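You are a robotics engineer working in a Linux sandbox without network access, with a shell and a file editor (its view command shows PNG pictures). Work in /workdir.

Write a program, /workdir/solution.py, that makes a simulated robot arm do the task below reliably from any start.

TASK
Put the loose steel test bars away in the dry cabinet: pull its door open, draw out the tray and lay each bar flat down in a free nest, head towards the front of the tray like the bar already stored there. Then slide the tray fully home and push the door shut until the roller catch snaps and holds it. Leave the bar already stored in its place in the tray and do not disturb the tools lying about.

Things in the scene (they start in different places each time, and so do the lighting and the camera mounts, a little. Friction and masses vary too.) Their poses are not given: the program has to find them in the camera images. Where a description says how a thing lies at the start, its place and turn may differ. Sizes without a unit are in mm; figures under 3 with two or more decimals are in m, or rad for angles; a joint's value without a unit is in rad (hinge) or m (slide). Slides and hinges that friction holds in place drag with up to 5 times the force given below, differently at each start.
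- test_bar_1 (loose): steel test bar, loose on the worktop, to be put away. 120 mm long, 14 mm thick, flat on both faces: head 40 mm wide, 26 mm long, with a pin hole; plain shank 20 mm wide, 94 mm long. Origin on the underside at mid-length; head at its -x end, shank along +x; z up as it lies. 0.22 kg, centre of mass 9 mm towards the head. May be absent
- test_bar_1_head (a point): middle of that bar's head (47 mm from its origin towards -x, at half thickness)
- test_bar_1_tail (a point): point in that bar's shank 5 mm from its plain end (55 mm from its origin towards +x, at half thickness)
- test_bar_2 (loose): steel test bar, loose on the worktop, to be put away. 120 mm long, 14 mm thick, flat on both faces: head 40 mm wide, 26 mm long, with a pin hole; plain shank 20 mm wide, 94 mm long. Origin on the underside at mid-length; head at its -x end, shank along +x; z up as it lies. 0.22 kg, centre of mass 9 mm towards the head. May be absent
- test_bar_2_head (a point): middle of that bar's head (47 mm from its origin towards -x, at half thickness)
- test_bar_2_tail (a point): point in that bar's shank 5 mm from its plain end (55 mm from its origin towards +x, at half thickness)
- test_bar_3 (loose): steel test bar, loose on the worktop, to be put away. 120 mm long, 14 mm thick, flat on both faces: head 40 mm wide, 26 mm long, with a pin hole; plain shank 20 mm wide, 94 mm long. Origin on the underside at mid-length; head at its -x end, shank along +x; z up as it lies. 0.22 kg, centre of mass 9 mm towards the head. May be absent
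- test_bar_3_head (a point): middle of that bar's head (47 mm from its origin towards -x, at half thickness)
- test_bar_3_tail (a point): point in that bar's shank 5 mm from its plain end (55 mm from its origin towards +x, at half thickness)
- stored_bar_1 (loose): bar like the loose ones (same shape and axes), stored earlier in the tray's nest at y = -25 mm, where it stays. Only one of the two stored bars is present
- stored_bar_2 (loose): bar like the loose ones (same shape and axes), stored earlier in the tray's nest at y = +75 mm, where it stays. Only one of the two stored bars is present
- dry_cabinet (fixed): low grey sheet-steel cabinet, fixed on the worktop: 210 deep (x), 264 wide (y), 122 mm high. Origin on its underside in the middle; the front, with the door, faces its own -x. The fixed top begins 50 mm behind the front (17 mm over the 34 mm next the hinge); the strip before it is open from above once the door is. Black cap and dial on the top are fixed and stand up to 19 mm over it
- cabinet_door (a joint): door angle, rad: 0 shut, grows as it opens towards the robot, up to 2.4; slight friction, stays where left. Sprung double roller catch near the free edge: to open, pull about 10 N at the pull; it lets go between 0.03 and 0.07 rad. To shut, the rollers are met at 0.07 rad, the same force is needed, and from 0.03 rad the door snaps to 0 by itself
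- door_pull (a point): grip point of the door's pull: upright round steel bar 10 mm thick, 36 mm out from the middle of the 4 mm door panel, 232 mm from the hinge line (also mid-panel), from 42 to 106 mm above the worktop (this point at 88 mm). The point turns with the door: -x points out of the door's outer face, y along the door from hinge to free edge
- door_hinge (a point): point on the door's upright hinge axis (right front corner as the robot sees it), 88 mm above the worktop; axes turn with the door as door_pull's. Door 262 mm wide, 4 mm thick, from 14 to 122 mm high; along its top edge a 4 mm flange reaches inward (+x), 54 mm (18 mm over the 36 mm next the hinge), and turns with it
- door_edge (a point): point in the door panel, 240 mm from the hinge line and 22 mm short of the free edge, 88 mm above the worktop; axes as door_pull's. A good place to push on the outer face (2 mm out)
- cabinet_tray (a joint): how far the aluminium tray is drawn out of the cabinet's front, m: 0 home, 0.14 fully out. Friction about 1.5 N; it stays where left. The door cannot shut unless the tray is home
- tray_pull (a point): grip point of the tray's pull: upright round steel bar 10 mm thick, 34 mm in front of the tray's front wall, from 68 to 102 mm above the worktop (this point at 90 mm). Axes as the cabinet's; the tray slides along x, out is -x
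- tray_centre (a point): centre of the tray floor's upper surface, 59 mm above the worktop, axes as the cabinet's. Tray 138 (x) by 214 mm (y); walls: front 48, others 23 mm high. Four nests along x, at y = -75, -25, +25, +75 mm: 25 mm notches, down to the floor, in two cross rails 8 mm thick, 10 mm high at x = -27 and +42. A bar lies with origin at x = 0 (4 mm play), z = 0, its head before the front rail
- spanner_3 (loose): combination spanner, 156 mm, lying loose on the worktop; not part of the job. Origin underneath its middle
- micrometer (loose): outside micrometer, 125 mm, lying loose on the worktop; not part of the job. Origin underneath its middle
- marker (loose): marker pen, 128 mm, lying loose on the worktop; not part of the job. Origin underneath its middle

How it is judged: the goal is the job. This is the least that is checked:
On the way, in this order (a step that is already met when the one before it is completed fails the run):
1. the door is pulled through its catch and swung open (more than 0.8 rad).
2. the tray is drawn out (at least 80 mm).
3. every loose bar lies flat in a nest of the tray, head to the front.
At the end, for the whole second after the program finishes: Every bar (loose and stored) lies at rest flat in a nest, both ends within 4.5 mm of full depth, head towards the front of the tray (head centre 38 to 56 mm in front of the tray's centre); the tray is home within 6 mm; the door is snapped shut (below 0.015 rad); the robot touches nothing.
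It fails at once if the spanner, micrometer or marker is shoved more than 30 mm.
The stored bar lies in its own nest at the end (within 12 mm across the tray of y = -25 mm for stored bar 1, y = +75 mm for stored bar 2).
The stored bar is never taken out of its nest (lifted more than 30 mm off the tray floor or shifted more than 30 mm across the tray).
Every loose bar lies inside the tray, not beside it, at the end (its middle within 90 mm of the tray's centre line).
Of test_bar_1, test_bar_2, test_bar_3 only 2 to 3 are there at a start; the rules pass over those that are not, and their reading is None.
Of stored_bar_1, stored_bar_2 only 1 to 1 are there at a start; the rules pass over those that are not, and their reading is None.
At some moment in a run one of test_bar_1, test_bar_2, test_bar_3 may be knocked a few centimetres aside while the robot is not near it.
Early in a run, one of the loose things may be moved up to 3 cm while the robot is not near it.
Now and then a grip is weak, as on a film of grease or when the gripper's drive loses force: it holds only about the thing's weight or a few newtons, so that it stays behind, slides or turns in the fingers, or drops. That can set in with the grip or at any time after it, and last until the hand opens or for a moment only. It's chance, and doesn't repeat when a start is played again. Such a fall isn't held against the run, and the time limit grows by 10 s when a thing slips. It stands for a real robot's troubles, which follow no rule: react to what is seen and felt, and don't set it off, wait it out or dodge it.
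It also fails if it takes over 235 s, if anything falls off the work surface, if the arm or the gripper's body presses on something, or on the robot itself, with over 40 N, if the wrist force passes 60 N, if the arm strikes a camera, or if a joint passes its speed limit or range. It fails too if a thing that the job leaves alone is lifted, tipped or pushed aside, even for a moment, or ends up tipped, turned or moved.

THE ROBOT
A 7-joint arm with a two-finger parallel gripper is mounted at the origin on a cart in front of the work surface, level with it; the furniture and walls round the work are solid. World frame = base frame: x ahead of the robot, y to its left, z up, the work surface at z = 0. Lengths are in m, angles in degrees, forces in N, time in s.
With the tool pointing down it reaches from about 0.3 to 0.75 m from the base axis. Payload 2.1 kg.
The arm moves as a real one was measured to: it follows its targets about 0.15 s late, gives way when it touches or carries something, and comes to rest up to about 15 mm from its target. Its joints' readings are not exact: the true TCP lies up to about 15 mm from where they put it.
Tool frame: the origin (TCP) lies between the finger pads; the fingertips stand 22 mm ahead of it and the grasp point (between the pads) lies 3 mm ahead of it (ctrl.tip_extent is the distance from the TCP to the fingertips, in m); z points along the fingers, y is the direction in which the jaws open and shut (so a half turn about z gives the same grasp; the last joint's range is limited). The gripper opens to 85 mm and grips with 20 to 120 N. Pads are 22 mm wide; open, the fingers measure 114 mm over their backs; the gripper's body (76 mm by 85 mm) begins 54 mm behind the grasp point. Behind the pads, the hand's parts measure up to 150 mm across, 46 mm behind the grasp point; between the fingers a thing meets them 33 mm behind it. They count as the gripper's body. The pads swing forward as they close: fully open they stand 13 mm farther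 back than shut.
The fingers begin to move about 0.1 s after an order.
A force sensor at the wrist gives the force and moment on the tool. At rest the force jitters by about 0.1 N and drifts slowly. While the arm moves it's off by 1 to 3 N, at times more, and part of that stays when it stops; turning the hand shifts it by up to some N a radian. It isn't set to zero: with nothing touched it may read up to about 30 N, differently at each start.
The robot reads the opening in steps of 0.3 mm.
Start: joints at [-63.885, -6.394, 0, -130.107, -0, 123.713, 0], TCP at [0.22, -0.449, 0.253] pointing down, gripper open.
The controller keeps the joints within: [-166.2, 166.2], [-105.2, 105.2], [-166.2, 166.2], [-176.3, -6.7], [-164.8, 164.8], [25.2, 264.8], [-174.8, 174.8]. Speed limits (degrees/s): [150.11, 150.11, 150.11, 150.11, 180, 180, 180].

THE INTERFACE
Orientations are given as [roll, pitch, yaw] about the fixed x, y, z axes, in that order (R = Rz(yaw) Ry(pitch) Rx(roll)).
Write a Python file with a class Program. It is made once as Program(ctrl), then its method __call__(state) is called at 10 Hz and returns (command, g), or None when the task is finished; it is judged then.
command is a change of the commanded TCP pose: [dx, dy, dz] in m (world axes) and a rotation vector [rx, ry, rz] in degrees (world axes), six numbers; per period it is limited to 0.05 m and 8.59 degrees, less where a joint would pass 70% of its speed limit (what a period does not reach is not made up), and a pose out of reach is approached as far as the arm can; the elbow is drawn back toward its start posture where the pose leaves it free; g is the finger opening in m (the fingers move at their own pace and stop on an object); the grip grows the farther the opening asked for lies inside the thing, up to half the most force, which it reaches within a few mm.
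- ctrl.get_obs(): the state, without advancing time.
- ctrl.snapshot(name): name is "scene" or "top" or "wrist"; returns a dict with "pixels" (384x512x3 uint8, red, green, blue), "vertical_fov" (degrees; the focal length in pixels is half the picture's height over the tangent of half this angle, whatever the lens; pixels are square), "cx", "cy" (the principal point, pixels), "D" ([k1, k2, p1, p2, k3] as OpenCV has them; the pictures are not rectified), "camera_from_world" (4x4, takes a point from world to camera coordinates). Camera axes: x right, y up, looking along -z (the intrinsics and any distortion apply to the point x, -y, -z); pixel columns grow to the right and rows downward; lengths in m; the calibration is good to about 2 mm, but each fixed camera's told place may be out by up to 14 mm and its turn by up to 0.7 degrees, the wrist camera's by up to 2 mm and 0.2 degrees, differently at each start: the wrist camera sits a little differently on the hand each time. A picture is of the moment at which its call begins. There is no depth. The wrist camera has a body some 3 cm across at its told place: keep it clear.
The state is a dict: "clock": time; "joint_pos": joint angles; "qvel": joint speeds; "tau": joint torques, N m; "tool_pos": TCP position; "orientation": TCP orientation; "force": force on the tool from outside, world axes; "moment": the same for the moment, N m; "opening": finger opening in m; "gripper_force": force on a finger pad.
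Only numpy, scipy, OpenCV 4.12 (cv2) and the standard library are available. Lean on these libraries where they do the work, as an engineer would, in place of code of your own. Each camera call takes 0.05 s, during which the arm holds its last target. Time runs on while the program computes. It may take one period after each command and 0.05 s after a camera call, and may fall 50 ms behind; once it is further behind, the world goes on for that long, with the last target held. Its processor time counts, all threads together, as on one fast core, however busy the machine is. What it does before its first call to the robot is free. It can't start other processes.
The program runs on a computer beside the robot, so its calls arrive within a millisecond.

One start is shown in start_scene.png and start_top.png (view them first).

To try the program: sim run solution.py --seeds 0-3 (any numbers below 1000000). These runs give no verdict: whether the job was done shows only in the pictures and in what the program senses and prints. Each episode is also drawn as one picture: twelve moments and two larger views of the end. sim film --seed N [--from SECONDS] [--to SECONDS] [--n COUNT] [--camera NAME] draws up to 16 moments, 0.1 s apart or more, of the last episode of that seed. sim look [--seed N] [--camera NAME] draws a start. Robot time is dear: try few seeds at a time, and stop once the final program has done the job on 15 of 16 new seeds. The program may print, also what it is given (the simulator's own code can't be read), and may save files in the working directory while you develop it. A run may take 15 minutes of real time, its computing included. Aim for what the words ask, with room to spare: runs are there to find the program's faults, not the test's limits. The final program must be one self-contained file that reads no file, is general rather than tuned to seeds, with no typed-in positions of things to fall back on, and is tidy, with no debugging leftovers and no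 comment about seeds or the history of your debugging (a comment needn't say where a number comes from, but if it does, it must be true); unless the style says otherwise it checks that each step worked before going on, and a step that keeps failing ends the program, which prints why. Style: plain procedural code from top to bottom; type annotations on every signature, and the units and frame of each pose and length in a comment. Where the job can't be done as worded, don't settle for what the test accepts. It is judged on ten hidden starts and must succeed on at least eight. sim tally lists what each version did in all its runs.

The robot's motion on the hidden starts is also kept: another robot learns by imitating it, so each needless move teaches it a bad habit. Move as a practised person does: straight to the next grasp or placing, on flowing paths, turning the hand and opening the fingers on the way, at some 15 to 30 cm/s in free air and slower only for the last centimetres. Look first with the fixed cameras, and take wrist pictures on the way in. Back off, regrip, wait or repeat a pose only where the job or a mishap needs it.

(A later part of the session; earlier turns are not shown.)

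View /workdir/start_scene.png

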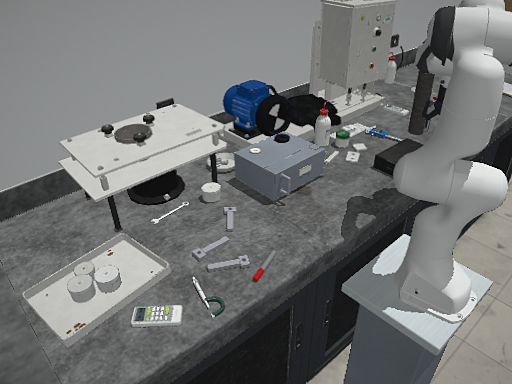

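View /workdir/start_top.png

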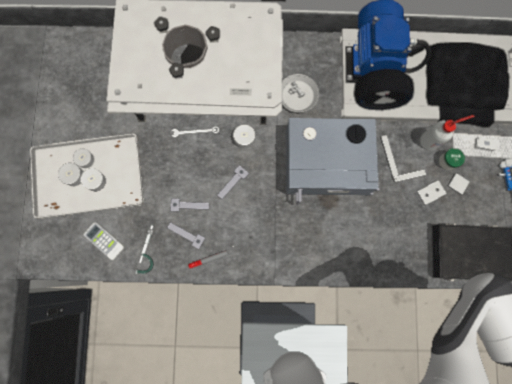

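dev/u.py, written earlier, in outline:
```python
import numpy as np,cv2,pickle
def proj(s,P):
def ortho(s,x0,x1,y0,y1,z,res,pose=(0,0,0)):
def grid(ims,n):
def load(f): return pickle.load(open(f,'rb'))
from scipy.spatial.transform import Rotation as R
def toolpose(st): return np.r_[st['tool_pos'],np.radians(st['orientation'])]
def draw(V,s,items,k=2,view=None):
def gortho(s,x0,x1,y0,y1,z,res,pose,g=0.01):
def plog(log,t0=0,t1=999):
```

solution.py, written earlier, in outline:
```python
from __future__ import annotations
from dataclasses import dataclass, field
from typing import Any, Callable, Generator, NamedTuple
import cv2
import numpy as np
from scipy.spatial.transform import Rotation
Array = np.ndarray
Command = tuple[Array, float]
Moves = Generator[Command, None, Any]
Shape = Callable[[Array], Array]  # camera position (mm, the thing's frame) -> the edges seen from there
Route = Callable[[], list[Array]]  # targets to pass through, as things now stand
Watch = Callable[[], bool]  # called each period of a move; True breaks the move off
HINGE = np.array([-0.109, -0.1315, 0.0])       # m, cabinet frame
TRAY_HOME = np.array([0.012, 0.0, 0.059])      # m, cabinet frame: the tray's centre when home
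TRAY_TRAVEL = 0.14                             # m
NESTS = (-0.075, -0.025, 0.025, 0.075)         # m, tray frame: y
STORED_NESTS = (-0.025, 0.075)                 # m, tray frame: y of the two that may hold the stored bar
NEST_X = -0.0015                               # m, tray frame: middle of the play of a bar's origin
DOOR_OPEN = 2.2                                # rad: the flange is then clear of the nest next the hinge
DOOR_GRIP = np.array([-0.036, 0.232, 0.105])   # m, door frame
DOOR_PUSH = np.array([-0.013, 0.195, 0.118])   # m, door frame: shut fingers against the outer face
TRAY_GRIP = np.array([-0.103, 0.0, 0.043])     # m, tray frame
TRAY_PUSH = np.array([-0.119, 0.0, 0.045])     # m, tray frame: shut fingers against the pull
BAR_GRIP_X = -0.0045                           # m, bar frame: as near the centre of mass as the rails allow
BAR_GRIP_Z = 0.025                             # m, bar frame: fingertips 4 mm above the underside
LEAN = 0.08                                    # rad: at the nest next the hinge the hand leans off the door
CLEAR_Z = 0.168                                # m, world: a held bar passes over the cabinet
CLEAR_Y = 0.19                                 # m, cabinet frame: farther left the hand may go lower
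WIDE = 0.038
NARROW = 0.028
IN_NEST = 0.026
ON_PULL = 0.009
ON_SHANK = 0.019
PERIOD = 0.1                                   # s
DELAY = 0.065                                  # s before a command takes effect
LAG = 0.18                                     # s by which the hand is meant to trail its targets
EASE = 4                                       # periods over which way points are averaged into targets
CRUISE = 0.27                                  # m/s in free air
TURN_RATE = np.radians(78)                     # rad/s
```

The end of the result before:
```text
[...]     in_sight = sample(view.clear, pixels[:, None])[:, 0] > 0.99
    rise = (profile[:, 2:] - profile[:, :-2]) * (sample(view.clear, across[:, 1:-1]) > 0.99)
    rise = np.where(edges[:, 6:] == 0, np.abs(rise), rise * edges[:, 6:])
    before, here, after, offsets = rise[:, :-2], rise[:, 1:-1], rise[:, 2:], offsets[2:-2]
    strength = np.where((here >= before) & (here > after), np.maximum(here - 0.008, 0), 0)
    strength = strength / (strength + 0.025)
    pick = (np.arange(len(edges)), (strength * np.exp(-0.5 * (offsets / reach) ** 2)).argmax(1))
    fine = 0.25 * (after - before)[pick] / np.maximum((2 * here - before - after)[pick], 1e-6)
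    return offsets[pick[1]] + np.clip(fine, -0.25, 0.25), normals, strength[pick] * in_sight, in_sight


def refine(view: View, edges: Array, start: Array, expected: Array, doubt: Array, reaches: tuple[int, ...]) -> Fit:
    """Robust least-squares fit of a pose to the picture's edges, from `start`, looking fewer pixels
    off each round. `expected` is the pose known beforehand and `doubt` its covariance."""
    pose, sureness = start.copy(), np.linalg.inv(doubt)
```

```bash
cd /workdir/dev && cat > t20.py <<'E'
import sys;sys.path.insert(0,'/workdir')
from u import *
import solution as S
log,sn,fs=stream('/workdir/data/seed0.pkl','lsf')
d=[f for f in fs if f[2]=='door_shape']
for f in d: print(f[1],f[3])
door=d[-1][3][0]
f0=log[0][1]['force']
for q,s,tr,due,h,*_ in log:
    if 49.1<s['clock']<50.2 or 52<s['clock']<53.2: print('%.2f'%s['clock'],(S.localise(door,h[:3])*1e3).round(1),np.degrees(h[3:]).round(1),(s['force']-f0).round(1))
E
python3 t20.py; python3 show.py 0 l 0 20 2
```

```text
2.15 (array([ 0.5404, -0.2144,  0.0034, -0.0178, -0.0169, -0.1424]), 0.6758033201011469, 0.8454545454545455)
2.6 (array([ 0.533 , -0.2083,  0.0007, -0.0048, -0.0004, -0.1586]), 0.6561131646557081, 0.9090909090909091)
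2.95 (array([ 0.5347, -0.2039,  0.0003, -0.0046, -0.0039, -0.1602]), 0.6694674291193946, 0.7227272727272728)
50.8583 (array([ 0.5361, -0.1998,  0.0004,  0.0003, -0.005 , -0.084 ]), 0.7030714149306522, 0.8136363636363636)
53.9083 (array([ 0.5362, -0.1999, -0.0002,  0.    , -0.0048, -0.1539]), 0.6763635798291263, 0.7909090909090909)
49.16 [-46.5 190.8 119.1] [ 0.3  0.3 -1.4] [-3.4 -1.5  1.5]
49.26 [-34.4 193.5 118.5] [ 0.3  0.3 -3.3] [-4.3 -0.5  1.2]
49.36 [-26.2 194.6 118.4] [ 0.3  0.3 -4.6] [-4.  -0.2  1.7]
49.46 [-24.9 194.8 118.5] [ 0.1  1.  -5.5] [-9.9  0.3  3.2]
49.56 [-24.7 194.9 118.7] [-0.1  1.7 -6.2] [-13.5   0.8   4.8]
49.66 [-23.9 195.1 118.9] [-0.3  2.2 -6.8] [-15.4   2.    4.1]
49.76 [-23.7 195.2 119. ] [-0.5  2.9 -7.4] [-19.8   2.    7.6]
49.86 [-23.6 195.2 119.2] [-0.7  3.4 -7.8] [-21.    2.7   6.6]
49.96 [-22.8 195.3 119.2] [-0.8  3.5 -7.9] [-18.4   3.    6.2]
50.06 [-24.1 195.2 119.1] [-0.8  3.6 -7.9] [-9.7  1.7  3. ]
50.16 [-25.6 195.  119. ] [-0.7  2.9 -7.8] [-5.   1.   0.5]
52.01 [-41.3 194.1 118.6] [ 0.4 -0.1 -6.1] [-1.7 -1.1 -0.1]
52.11 [-30.4 195.3 118. ] [ 0.5 -0.3 -6.2] [-2.  -0.2 -0.5]
52.21 [-24.9 195.7 117.7] [ 0.5  0.4 -6.3] [-10.3  -0.1   5.5]
52.31 [-24.7 195.7 118.1] [ 0.4  1.3 -6.5] [-12.1   0.9   2.6]
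52.41 [-24.2 195.8 118.2] [ 0.3  2.  -6.9] [-14.1   1.1   2.8]
52.51 [-23.9 195.9 118.4] [ 0.1  2.7 -7.3] [-18.8   2.1   5.7]
52.61 [-23.7 195.9 118.6] [-0.   3.3 -7.6] [-21.    2.3   6.4]
52.71 [-21.7 196.1 118.7] [-0.1  3.6 -7.8] [-18.5   2.8   3.6]
52.81 [-14.9 196.3 118.7] [ 0.   3.1 -8. ] [-4.   0.2 -1.5]
52.91 [-11.3 196.4 119. ] [ 0.1  3.1 -8.1] [-17.2   2.5   6.2]
53.01 [-12.2 196.3 119.1] [ 0.1  3.1 -8.1] [-2.1 -0.2 -0. ]
53.11 [-12.2 196.  118.6] [ 0.1  2.3 -8.1] [-1.8 -0.4  0.7]
 0.00  224 -444  251  -63 |e   0.0   0.0   0.0   0.0   0.0   0.0 |F   0.0   0.0   0.0 |g 85.4 0 q7 0
 0.45  246 -419  251  -60 |e  -0.3  -0.6  -0.1  -0.0   0.0  -0.1 |F  -0.6  -0.6   0.4 |g 73.2 0 q7 0
 0.65  281 -378  251  -54 |e  -1.2  -4.3  -2.7  -0.1   0.4  -0.2 |F  -1.4  -0.0  -0.1 |g 44.1 0 q7 -0
 0.85  316 -337  251  -48 |e   0.1  -4.6  -2.3  -0.2   0.3  -0.1 |F  -0.3  -1.6   0.0 |g 38.0 0 q7 -0
 1.05  351 -296  251  -42 |e   0.1  -1.0   0.2  -0.2   0.1   0.1 |F  -0.6   0.3   0.3 |g 38.0 0 q7 -0
 1.25  386 -255  250  -36 |e  -1.6  -0.4   0.6  -0.2   0.1   0.1 |F  -1.3  -0.0  -0.1 |g 38.0 0 q7 -0
 1.45  421 -214  250  -31 |e  -3.0   0.2  -0.0  -0.1   0.2   0.3 |F  -1.0  -1.5  -0.4 |g 38.0 0 q7 -0
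 1.65  457 -173  250  -25 |e  -5.6   0.3   1.7  -0.2  -0.1   0.5 |F  -1.3   0.7   1.0 |g 38.0 0 q7 -0
 1.85  492 -132  250  -19 |e  -3.4  -1.0   2.2   0.1  -0.2   0.4 |F  -0.7  -0.7  -0.6 |g 38.0 0 q7 0
 2.05  526  -91  250  -13 |e  -1.5  -0.1   0.8   0.6  -0.2   0.3 |F  -0.2  -0.2   0.1 |g 38.0 0 q7 1
 2.30  540  -53  237  -10 |e  -2.3  -3.4   0.1   0.3  -0.5  -0.1 |F  -1.1   1.9   0.8 |g 38.0 0 q7 2
 2.50  539  -23  213   -9 |e  -1.8  -4.9  -1.3   0.0  -0.1   0.1 |F  -1.8  -1.5   0.2 |g 38.0 0 q7 3
 2.75  537   12  186   -9 |e   0.3  -2.0   3.3  -0.3   0.1   0.1 |F  -1.2   1.4  -1.3 |g 38.0 0 q7 7
 2.95  536   31  160   -9 |e  -0.8  -4.4   3.7  -0.4  -0.1   0.1 |F  -1.5  -1.1   0.8 |g 38.0 0 q7 10
 3.20  536   33  134   -9 |e  -0.1   0.9  -0.3  -0.2  -0.0   0.3 |F  -2.1  -0.6   0.1 |g 38.0 0 q7 14
 3.40  536   34  115   -9 |e   0.4  -0.2   2.4  -0.0  -0.1   0.2 |F  -2.4  -0.7   0.6 |g 38.0 0 q7 15
 3.60  536   34  106   -9 |e   0.3  -0.7  -0.2   0.2   0.1   0.1 |F  -2.5  -0.6  -1.3 |g 38.0 0 q7 16
 3.80  536   34  105   -9 |e   1.1   0.2  -2.2   0.3   0.2   0.1 |F  -1.7  -0.8  -0.3 |g 38.0 0 q7 16
 4.00  536   34  105   -9 |e   0.8   0.7  -1.0   0.2   0.2   0.2 |F  -2.3  -0.2  -0.5 |g 24.7 0 q7 16
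 4.20  534   34  105   -9 |e   0.4  -1.4  -1.1  -0.0   0.3  -0.0 |F  -3.1  -0.7   3.6 |g 8.5 64 q7 16
 4.40  525   33  105   -7 |e   0.7  -1.4  -1.1  -0.2   0.2   0.0 |F  -1.5  -1.5   0.6 |g 8.5 63 q7 16
 4.60  505   30  105   -2 |e   6.4  -1.0  -1.2   0.3  -0.4  -0.2 |F   4.8  -1.3  -1.6 |g 8.5 63 q7 14
 4.80  470   22  105    7 |e  18.8   0.6  -1.5   1.0  -1.8  -0.8 |F  10.5  -0.7  -1.5 |g 8.5 66 q7 10
 5.00  427    5  105   18 |e   8.8   3.0  -1.3   0.6  -0.4  -0.6 |F   0.3  -1.2  -0.6 |g 8.5 64 q7 1
 5.20  389  -19  105   30 |e   5.2   4.0  -1.3   0.4  -0.1  -0.4 |F  -1.3   0.3  -1.1 |g 8.5 64 q7 -12
 5.40  356  -50  105   41 |e   3.2   3.8  -1.2   0.4   0.1  -0.4 |F  -4.4   4.8  -1.1 |g 8.5 64 q7 -28
 5.60  330  -87  105   52 |e   1.1   2.4  -1.2   0.5   0.1  -0.4 |F  -2.8   1.8  -1.1 |g 8.5 63 q7 -44
 5.80  311 -129  105   63 |e   1.6   2.9  -1.2   0.5  -0.3  -0.5 |F  -1.4  -0.3  -1.0 |g 8.5 63 q7 -60
 6.00  301 -173  105   75 |e   1.0   2.1  -1.1   0.3  -0.1  -0.5 |F   1.1  -0.8  -3.2 |g 8.5 63 q7 -76
 6.20  301 -219  105   86 |e   1.0   4.3  -1.1   0.1  -0.3  -0.6 |F  -2.8  -1.6   0.7 |g 8.5 64 q7 -92
 6.40  309 -263  105   97 |e  -0.3   5.9  -1.1  -0.1  -0.4  -0.9 |F  -2.6  -2.1  -2.6 |g 8.5 64 q7 -109
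 6.60  325 -306  105  108 |e  -1.9   6.4  -1.1   0.1  -0.2  -0.8 |F  -4.6  -3.6  -0.6 |g 8.5 64 q7 -126
 6.80  338 -332  105  115 |e  -3.4   6.4  -1.0   0.4  -0.5  -0.9 |F  -3.5  -4.1  -1.0 |g 8.5 64 q7 -144
 7.00  341 -337  105  117 |e  -2.4   4.1  -1.1   0.6  -0.5  -1.1 |F  -0.7  -2.8   2.3 |g 8.5 64 q7 -158
 7.20  341 -337  105  117 |e  -0.4   2.6  -1.1   0.6  -0.4  -0.9 |F  -0.4  -2.4   2.8 |g 8.5 64 q7 -163
 7.40  341 -334  104  116 |e  -0.2   2.7  -1.1   0.5  -0.4  -0.8 |F  -1.1  -2.1   4.8 |g 8.5 64 q7 -163
 7.60  341 -334  109  116 |e  -0.0   0.4  -0.6  -0.1  -0.1   0.1 |F  -0.7  -3.9  -0.2 |g 36.6 0 q7 -163
 7.80  341 -334  134  116 |e  -0.0   0.8  -1.8  -0.0  -0.2   0.3 |F  -0.6  -3.7  -0.6 |g 38.0 0 q7 -163
 8.00  351 -324  162  111 |e   0.2   0.3  -6.9   0.5  -0.4   0.2 |F  -1.6  -4.3  -1.3 |g 38.0 0 q7 -162
 8.20  376 -297  173   98 |e   1.9  -0.3  -4.6   0.1  -0.4  -0.6 |F  -2.4  -4.3   0.5 |g 38.0 0 q7 -157
 8.40  406 -265  177   83 |e  -0.8   1.2   1.6  -0.3  -0.3  -0.7 |F  -1.8  -5.0   2.0 |g 38.0 0 q7 -144
 8.60  436 -233  181   67 |e  -4.0   0.9   1.8  -0.2  -0.1   0.1 |F  -1.6  -4.6  -0.9 |g 38.0 0 q7 -125
 8.80  466 -201  186   51 |e  -3.5  -0.8   1.2  -0.1   0.2   0.3 |F  -1.4  -3.0  -0.8 |g 38.0 0 q7 -104
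 9.00  496 -168  190   36 |e  -2.5  -2.3   0.1  -0.1   0.3   0.3 |F  -2.7  -4.1   0.8 |g 38.0 0 q7 -84
 9.20  526 -136  194   20 |e  -2.0  -2.6   0.1  -0.3   0.2   0.4 |F  -2.4  -3.4  -0.9 |g 38.0 0 q7 -63
 9.40  556 -104  198    5 |e  -1.7  -2.3   0.5  -0.2  -0.0   0.3 |F  -4.1  -2.1   1.3 |g 38.0 0 q7 -43
 9.60  575  -81  191   -6 |e  -1.4  -1.6   0.5   0.0  -0.3   0.3 |F  -0.5  -2.3   1.8 |g 38.0 0 q7 -24
 9.85  575  -74  168   -9 |e   0.1  -1.3   1.6  -0.0  -0.4   1.4 |F  -1.3   0.3   0.9 |g 38.0 0 q7 -5
10.05  572  -73  140   -9 |e  -0.2  -2.0   1.1  -0.1  -0.1   0.7 |F  -1.6   0.4   0.4 |g 38.0 0 q7 1
10.30  573  -73  117   -9 |e   0.5  -0.1   2.5   0.2  -0.0  -0.0 |F  -2.0  -0.9  -0.5 |g 38.0 0 q7 2
10.50  573  -73  106   -9 |e   0.6  -0.5   1.7   0.1  -0.1  -0.1 |F  -1.7  -0.9   0.9 |g 38.0 0 q7 3
10.70  573  -73  102   -9 |e   0.3  -0.1  -0.2   0.2   0.0  -0.0 |F  -1.2  -0.9   0.4 |g 38.0 0 q7 3
10.90  573  -73  102   -9 |e   0.1   0.4  -1.5   0.2   0.2   0.0 |F  -1.8  -0.5  -0.5 |g 38.0 0 q7 3
11.10  573  -73  102   -9 |e   0.0  -0.2  -0.9   0.1   0.2   0.1 |F  -5.4 -14.3   0.2 |g 9.8 9 q7 3
11.30  560  -71  102   -9 |e  -0.0  -0.7  -0.7   0.1   0.2  -0.0 |F  -4.9  -0.9   2.2 |g 8.1 62 q7 3
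11.50  531  -66  102   -9 |e   4.6  -1.5  -0.8   0.1  -0.3  -0.0 |F   1.2  -1.6   0.5 |g 8.1 62 q7 3
11.70  497  -61  102   -9 |e   9.0  -2.3  -0.9  -0.0  -0.5   0.1 |F   1.3  -1.9   1.6 |g 8.1 62 q7 3
11.90  465  -55  102   -9 |e   8.0  -2.2  -0.9  -0.2  -0.4   0.3 |F   1.4  -1.4  -0.2 |g 8.1 62 q7 3
12.10  441  -52  102   -9 |e   6.3  -2.1  -1.0  -0.3  -0.3   0.2 |F   0.5  -0.7  -1.1 |g 8.1 62 q7 3
12.30  429  -50  102   -9 |e   4.9  -1.9  -1.0  -0.4  -0.2   0.2 |F  -0.3  -0.3  -1.4 |g 8.1 62 q7 3
12.50  424  -49  102   -9 |e   3.3  -1.7  -1.0  -0.5  -0.1   0.3 |F  -0.2   0.3  -1.4 |g 8.1 62 q7 3
12.70  423  -49  102   -9 |e   8.5  -2.6  -1.1  -0.4  -0.7   0.3 |F   6.8  -1.5  -6.5 |g 8.1 61 q7 3
12.90  434  -52  101   -9 |e  10.4  -2.9  -1.1  -0.4  -0.7   0.3 |F   7.1  -1.3  -5.8 |g 8.1 61 q7 3
13.10  434  -52  101   -9 |e   7.9  -2.3  -1.4  -0.4  -0.5   0.2 |F  -1.6  -0.2  -0.2 |g 21.4 0 q7 3
13.35  434  -52  116   -9 |e  -0.5  -0.0  -0.7   0.0   0.1  -0.0 |F  -1.9  -0.6  -0.1 |g 38.0 0 q7 3
13.55  434  -52  148   -9 |e   0.9   0.0  -3.8  -0.1   0.1   0.0 |F  -2.3  -0.0  -1.2 |g 38.0 0 q7 3
13.75  436  -45  166  -15 |e   3.4  -1.0  -5.7  -0.4   0.2  -0.1 |F  -2.0  -0.2  -0.4 |g 38.0 0 q7 3
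13.95  443  -29  168  -28 |e   2.7  -1.1  -0.1  -0.2  -0.1  -0.6 |F  -3.0  -1.0   1.3 |g 38.0 0 q7 5
14.15  449  -11  168  -44 |e  -0.9  -2.8   2.5  -0.1  -0.4  -0.7 |F  -2.0   0.6   0.1 |g 38.0 0 q7 17
14.35  456    7  168  -60 |e  -2.5  -3.4   0.6  -0.2  -0.3   0.1 |F  -0.9   0.1  -0.3 |g 38.0 0 q7 34
14.55  463   25  168  -75 |e  -1.2  -2.9  -0.6  -0.1  -0.3   0.2 |F   0.1  -0.0  -0.4 |g 38.0 0 q7 52
14.80  470   42  168  -91 |e  -1.2  -3.0  -0.8  -0.1  -0.2   1.6 |F   0.1   0.5   0.6 |g 38.0 0 q7 72
15.00  477   59  168 -107 |e  -0.8  -2.6  -0.6  -0.1  -0.1  -0.1 |F   0.0  -1.3  -0.8 |g 38.0 0 q7 87
15.20  484   76  168 -122 |e  -1.2   0.3  -0.1  -0.1   0.1   0.3 |F   1.2  -0.9  -0.3 |g 38.0 0 q7 105
15.40  490   94  168 -138 |e  -1.5   1.0  -0.1  -0.3   0.2   0.3 |F   1.4  -1.5   0.7 |g 38.0 0 q7 123
15.60  496  109  159 -151 |e  -1.2   0.9  -0.2  -0.3   0.1   0.3 |F   2.3  -2.3   0.2 |g 38.0 0 q7 141
15.80  499  115  128 -156 |e  -1.2   0.8  -0.1  -0.1  -0.1   0.9 |F   2.3  -1.3   0.8 |g 38.0 0 q7 157
16.00  499  115   91 -156 |e  -2.1   1.1   4.3   0.1  -0.2   1.1 |F   1.5  -1.7   1.7 |g 38.0 0 q7 168
16.25  498  115   63 -156 |e   0.3  -1.5  -0.6  -0.0  -0.2   0.0 |F   2.2  -3.4  -0.1 |g 38.0 0 q7 171
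16.50  497  115   41 -156 |e  -0.1  -0.3   1.5  -0.1  -0.2  -0.2 |F   1.8  -2.2  -0.4 |g 38.0 0 q7 171
16.70  497  115   29 -156 |e  -0.2   0.6   0.8  -0.1  -0.1  -0.1 |F   1.1  -1.8  -0.0 |g 38.0 0 q7 171
16.90  497  115   25 -156 |e  -1.7   0.3  -0.6  -0.2  -0.1  -0.2 |F   2.3  -2.3  -0.4 |g 38.0 0 q7 171
17.10  497  115   25 -156 |e  -1.7   0.3  -1.8  -0.2  -0.1  -0.2 |F   1.9  -2.3  -0.1 |g 38.0 0 q7 171
17.30  497  115   29 -156 |e  -0.6   0.7  -0.4  -0.2  -0.0  -0.2 |F   1.9  -2.3  -1.9 |g 18.3 60 q7 171
17.50  497  115   52 -156 |e  -0.8   0.8  -1.6  -0.2  -0.1  -0.2 |F   1.4  -2.7  -2.2 |g 18.3 60 q7 171
17.70  497  115   96 -156 |e   0.1   0.3  -8.7  -0.2  -0.1  -0.2 |F   0.5  -2.3  -3.6 |g 18.3 60 q7 171
17.90  498  113  143 -154 |e   2.4  -0.9  -9.1  -0.1  -0.1  -0.2 |F   2.0  -1.5  -3.3 |g 18.3 60 q7 170
18.15  499   97  166 -146 |e  -0.4  -1.2   0.3   0.1  -0.1   0.4 |F   0.5  -2.2  -2.2 |g 18.3 60 q7 169
18.35  502   71  168 -130 |e  -2.5   3.1  -3.5   0.3   0.0   0.9 |F   1.8  -0.9  -0.4 |g 18.3 60 q7 162
18.55  505   44  168 -115 |e   2.0   2.5   0.1   0.8   0.8   0.3 |F   0.7  -1.2  -0.3 |g 18.3 60 q7 146
18.75  508   17  168  -99 |e   0.3  -0.1  -1.0   0.6   0.1  -0.2 |F   1.6  -1.8  -1.1 |g 18.3 60 q7 127
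18.95  511  -10  168  -84 |e  -1.4   0.9  -1.1   0.3  -0.2  -0.3 |F   1.2   0.5  -2.7 |g 18.3 60 q7 109
19.15  514  -37  168  -68 |e   0.7   1.0   0.7   0.6  -0.1  -0.3 |F  -0.1  -1.3  -1.3 |g 18.3 60 q7 90
19.35  517  -64  168  -52 |e   2.9   1.0  -0.5   0.5  -0.3  -0.3 |F   0.4  -0.6  -3.7 |g 18.3 60 q7 71
19.60  520  -91  168  -37 |e   2.1   2.3  -1.0  -0.0  -0.1  -1.5 |F   0.2  -0.4  -3.0 |g 18.3 60 q7 49
19.80  522 -119  168  -21 |e   2.5   2.8  -0.4   0.1  -0.3   0.2 |F  -1.6   1.4  -2.4 |g 18.3 60 q7 34
20.00  524 -136  164  -11 |e   2.4   0.0  -0.1   0.1  -0.5  -0.3 |F  -0.8  -0.2  -2.7 |g 18.3 60 q7 15
```

```bash
cd /workdir/dev && cat > t21.py <<'E'
import sys;sys.path.insert(0,'/workdir')
from u import *
import solution as S
log,sn,fs=stream('/workdir/data/seed0.pkl','lsf')
door=[f for f in fs if f[2]=='door_shape'][-1][3][0].copy();door[5]+=2.19
class C:
    def snapshot(s,n): return sn[0]
arm=S.take_over(C(),sn[0]['state'])
for q,s,tr,due,h,err,*_ in log:
    if 45.2<s['clock']<47:
        arm.state=s;arm.errors=err
        v=S.world_view(arm,arm.lens);e=S.edges_of(v,S.door_shape,door)
        print('%.2f %.2f %.3f'%(s['clock'],S.share_in_sight(v,e,door),np.linalg.norm((S.locate(door,e[:,:3].mean(0))-h[:3])[:2])))
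E
python3 t21.py; python3 show.py 0 l 20 23.5
```

```text
45.26 0.00 0.224
45.36 0.00 0.223
45.46 0.00 0.220
45.56 0.09 0.213
45.66 0.27 0.198
45.76 0.35 0.176
45.86 0.47 0.147
45.96 0.52 0.119
46.06 0.43 0.092
46.16 0.43 0.067
46.26 0.45 0.044
46.36 0.44 0.040
46.46 0.66 0.019
46.56 0.56 0.023
46.66 0.50 0.040
46.76 0.46 0.054
46.86 0.44 0.062
46.96 0.41 0.064
20.00  524 -136  164  -11 |e   2.4   0.0  -0.1   0.1  -0.5  -0.3 |F  -0.8  -0.2  -2.7 |g 18.3 60 q7 15
20.15  524 -140  157   -9 |e   0.8   0.3  -0.6   0.0  -0.1  -1.6 |F  -1.6  -2.5  -1.4 |g 18.3 60 q7 4
20.25  524 -140  146   -9 |e   1.5  -0.8  -0.8   0.1  -0.1  -0.3 |F  -1.6  -0.6  -1.6 |g 18.3 60 q7 -0
20.35  523 -140  133   -9 |e  -0.7   1.5   0.1   0.2   0.3  -0.9 |F  -2.3  -0.7  -1.7 |g 18.3 60 q7 -4
20.45  522 -140  121   -9 |e  -1.9   0.5   2.1   0.1   0.5  -1.4 |F  -2.2  -0.1  -1.3 |g 18.3 60 q7 -4
20.55  521 -140  112   -9 |e  -2.4  -2.0   3.1   0.2   0.6  -0.6 |F  -1.9  -1.2  -1.6 |g 18.3 60 q7 -4
20.70  521 -140  106   -9 |e  -2.6  -2.7   2.2   0.2   0.7  -0.1 |F  -1.5  -0.5  -3.7 |g 18.3 60 q7 -2
20.80  520 -140  102   -8 |e  -1.8  -1.8  -1.4   0.1   0.6   0.1 |F  -2.1  -0.9  -2.1 |g 18.3 60 q7 -2
20.90  520 -140   98   -8 |e  -0.8  -1.0  -0.0   0.2   0.5   0.2 |F  -1.8  -0.6  -2.8 |g 18.3 60 q7 -1
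21.00  520 -140   95   -8 |e  -0.5  -0.3  -0.1   0.2   0.5   0.2 |F  -2.4  -0.7  -2.2 |g 18.3 60 q7 -1
21.10  520 -140   92   -8 |e  -0.5  -0.2  -0.6   0.2   0.4   0.3 |F  -1.6  -0.4  -2.1 |g 18.3 60 q7 -1
21.20  520 -140   89   -8 |e  -0.3  -0.2  -0.5   0.2   0.3   0.2 |F  -1.9  -0.6  -1.6 |g 18.3 60 q7 -1
21.30  520 -140   87   -8 |e  -0.1  -0.3   0.1   0.1   0.2   0.2 |F  -2.2   0.1  -2.1 |g 18.3 60 q7 -1
21.40  520 -140   86   -8 |e   0.1  -0.3   0.6   0.1   0.2   0.2 |F  -1.8  -0.1  -2.0 |g 18.3 60 q7 -1
21.50  520 -140   89   -8 |e   0.2  -0.2   0.7   0.1   0.1   0.2 |F  -1.9  -0.5  -2.4 |g 18.3 60 q7 -1
21.60  520 -140   89   -8 |e   0.0   0.1   0.3   0.1   0.2   0.2 |F  -1.3  -0.6  -2.2 |g 18.3 60 q7 -1
21.70  520 -140   89   -8 |e   0.3   0.7   0.3   0.1   0.2   0.2 |F  -2.1  -0.7  -0.2 |g 26.1 0 q7 -1
21.80  520 -140   94   -8 |e   1.1   1.3  -1.6   0.0  -0.1   0.1 |F  -1.7  -0.3  -0.0 |g 26.1 0 q7 -1
22.00  520 -140  104   -8 |e   1.3   1.2  -1.2   0.0  -0.1   0.1 |F  -2.0  -0.4  -0.1 |g 26.1 0 q7 -1
22.10  520 -140  119   -8 |e   1.7   0.9  -1.1   0.0  -0.2   0.1 |F  -1.9  -0.7  -0.3 |g 26.1 0 q7 -1
22.20  520 -140  139   -8 |e   1.5   0.5  -2.5  -0.1  -0.2  -0.1 |F  -2.1  -0.1  -1.7 |g 26.1 0 q7 -1
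22.30  521 -136  153   -6 |e   1.2   0.4  -3.5  -0.1  -0.1  -0.2 |F  -1.7   0.3  -1.5 |g 26.1 0 q7 -2
22.40  523 -128  163   -2 |e   1.6   0.0  -3.3  -0.1  -0.0  -0.2 |F  -2.4  -0.0  -1.1 |g 26.1 0 q7 -3
22.50  525 -115  168    3 |e   1.7  -0.3  -2.4  -0.3  -0.0   0.4 |F  -2.4  -1.3   0.7 |g 37.6 0 q7 -6
22.60  529  -99  168   11 |e   0.2  -1.3   1.2  -0.3  -0.1   0.6 |F  -3.8  -1.4   1.3 |g 38.0 0 q7 -9
22.70  532  -82  168   19 |e  -1.2  -1.2   4.1  -0.3  -0.2   0.6 |F  -2.9  -1.2   1.5 |g 38.0 0 q7 -13
22.80  535  -66  168   27 |e   0.1  -1.2   5.3  -0.5  -0.6   0.6 |F  -2.6  -1.6   0.4 |g 38.0 0 q7 -18
22.90  538  -49  168   35 |e  -0.3  -1.1   4.7  -0.3  -0.5  -0.0 |F  -2.7  -0.5   0.1 |g 38.0 0 q7 -23
23.00  542  -33  168   42 |e  -1.2   0.2   3.2  -0.2  -0.4  -0.3 |F  -3.9  -1.5  -0.2 |g 38.0 0 q7 -29
23.10  545  -16  168   50 |e  -2.6   1.1   1.4  -0.0  -0.3  -0.4 |F  -3.7  -0.6   0.0 |g 38.0 0 q7 -35
23.20  548    1  168   58 |e  -2.6   1.3   0.8   0.1  -0.4  -0.5 |F  -4.1  -1.7  -0.1 |g 38.0 0 q7 -41
23.30  551   17  168   66 |e  -0.8   1.2   1.0  -0.0  -0.6  -0.5 |F  -2.7  -2.6   1.0 |g 38.0 0 q7 -47
23.40  555   34  168   74 |e   0.4   1.2   0.9  -0.1  -0.6  -0.5 |F  -2.4  -2.8   0.4 |g 38.0 0 q7 -52
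23.50  558   50  168   81 |e   0.0   1.2   0.4   0.1  -0.4  -0.5 |F  -2.8  -1.4  -1.1 |g 38.0 0 q7 -58
```

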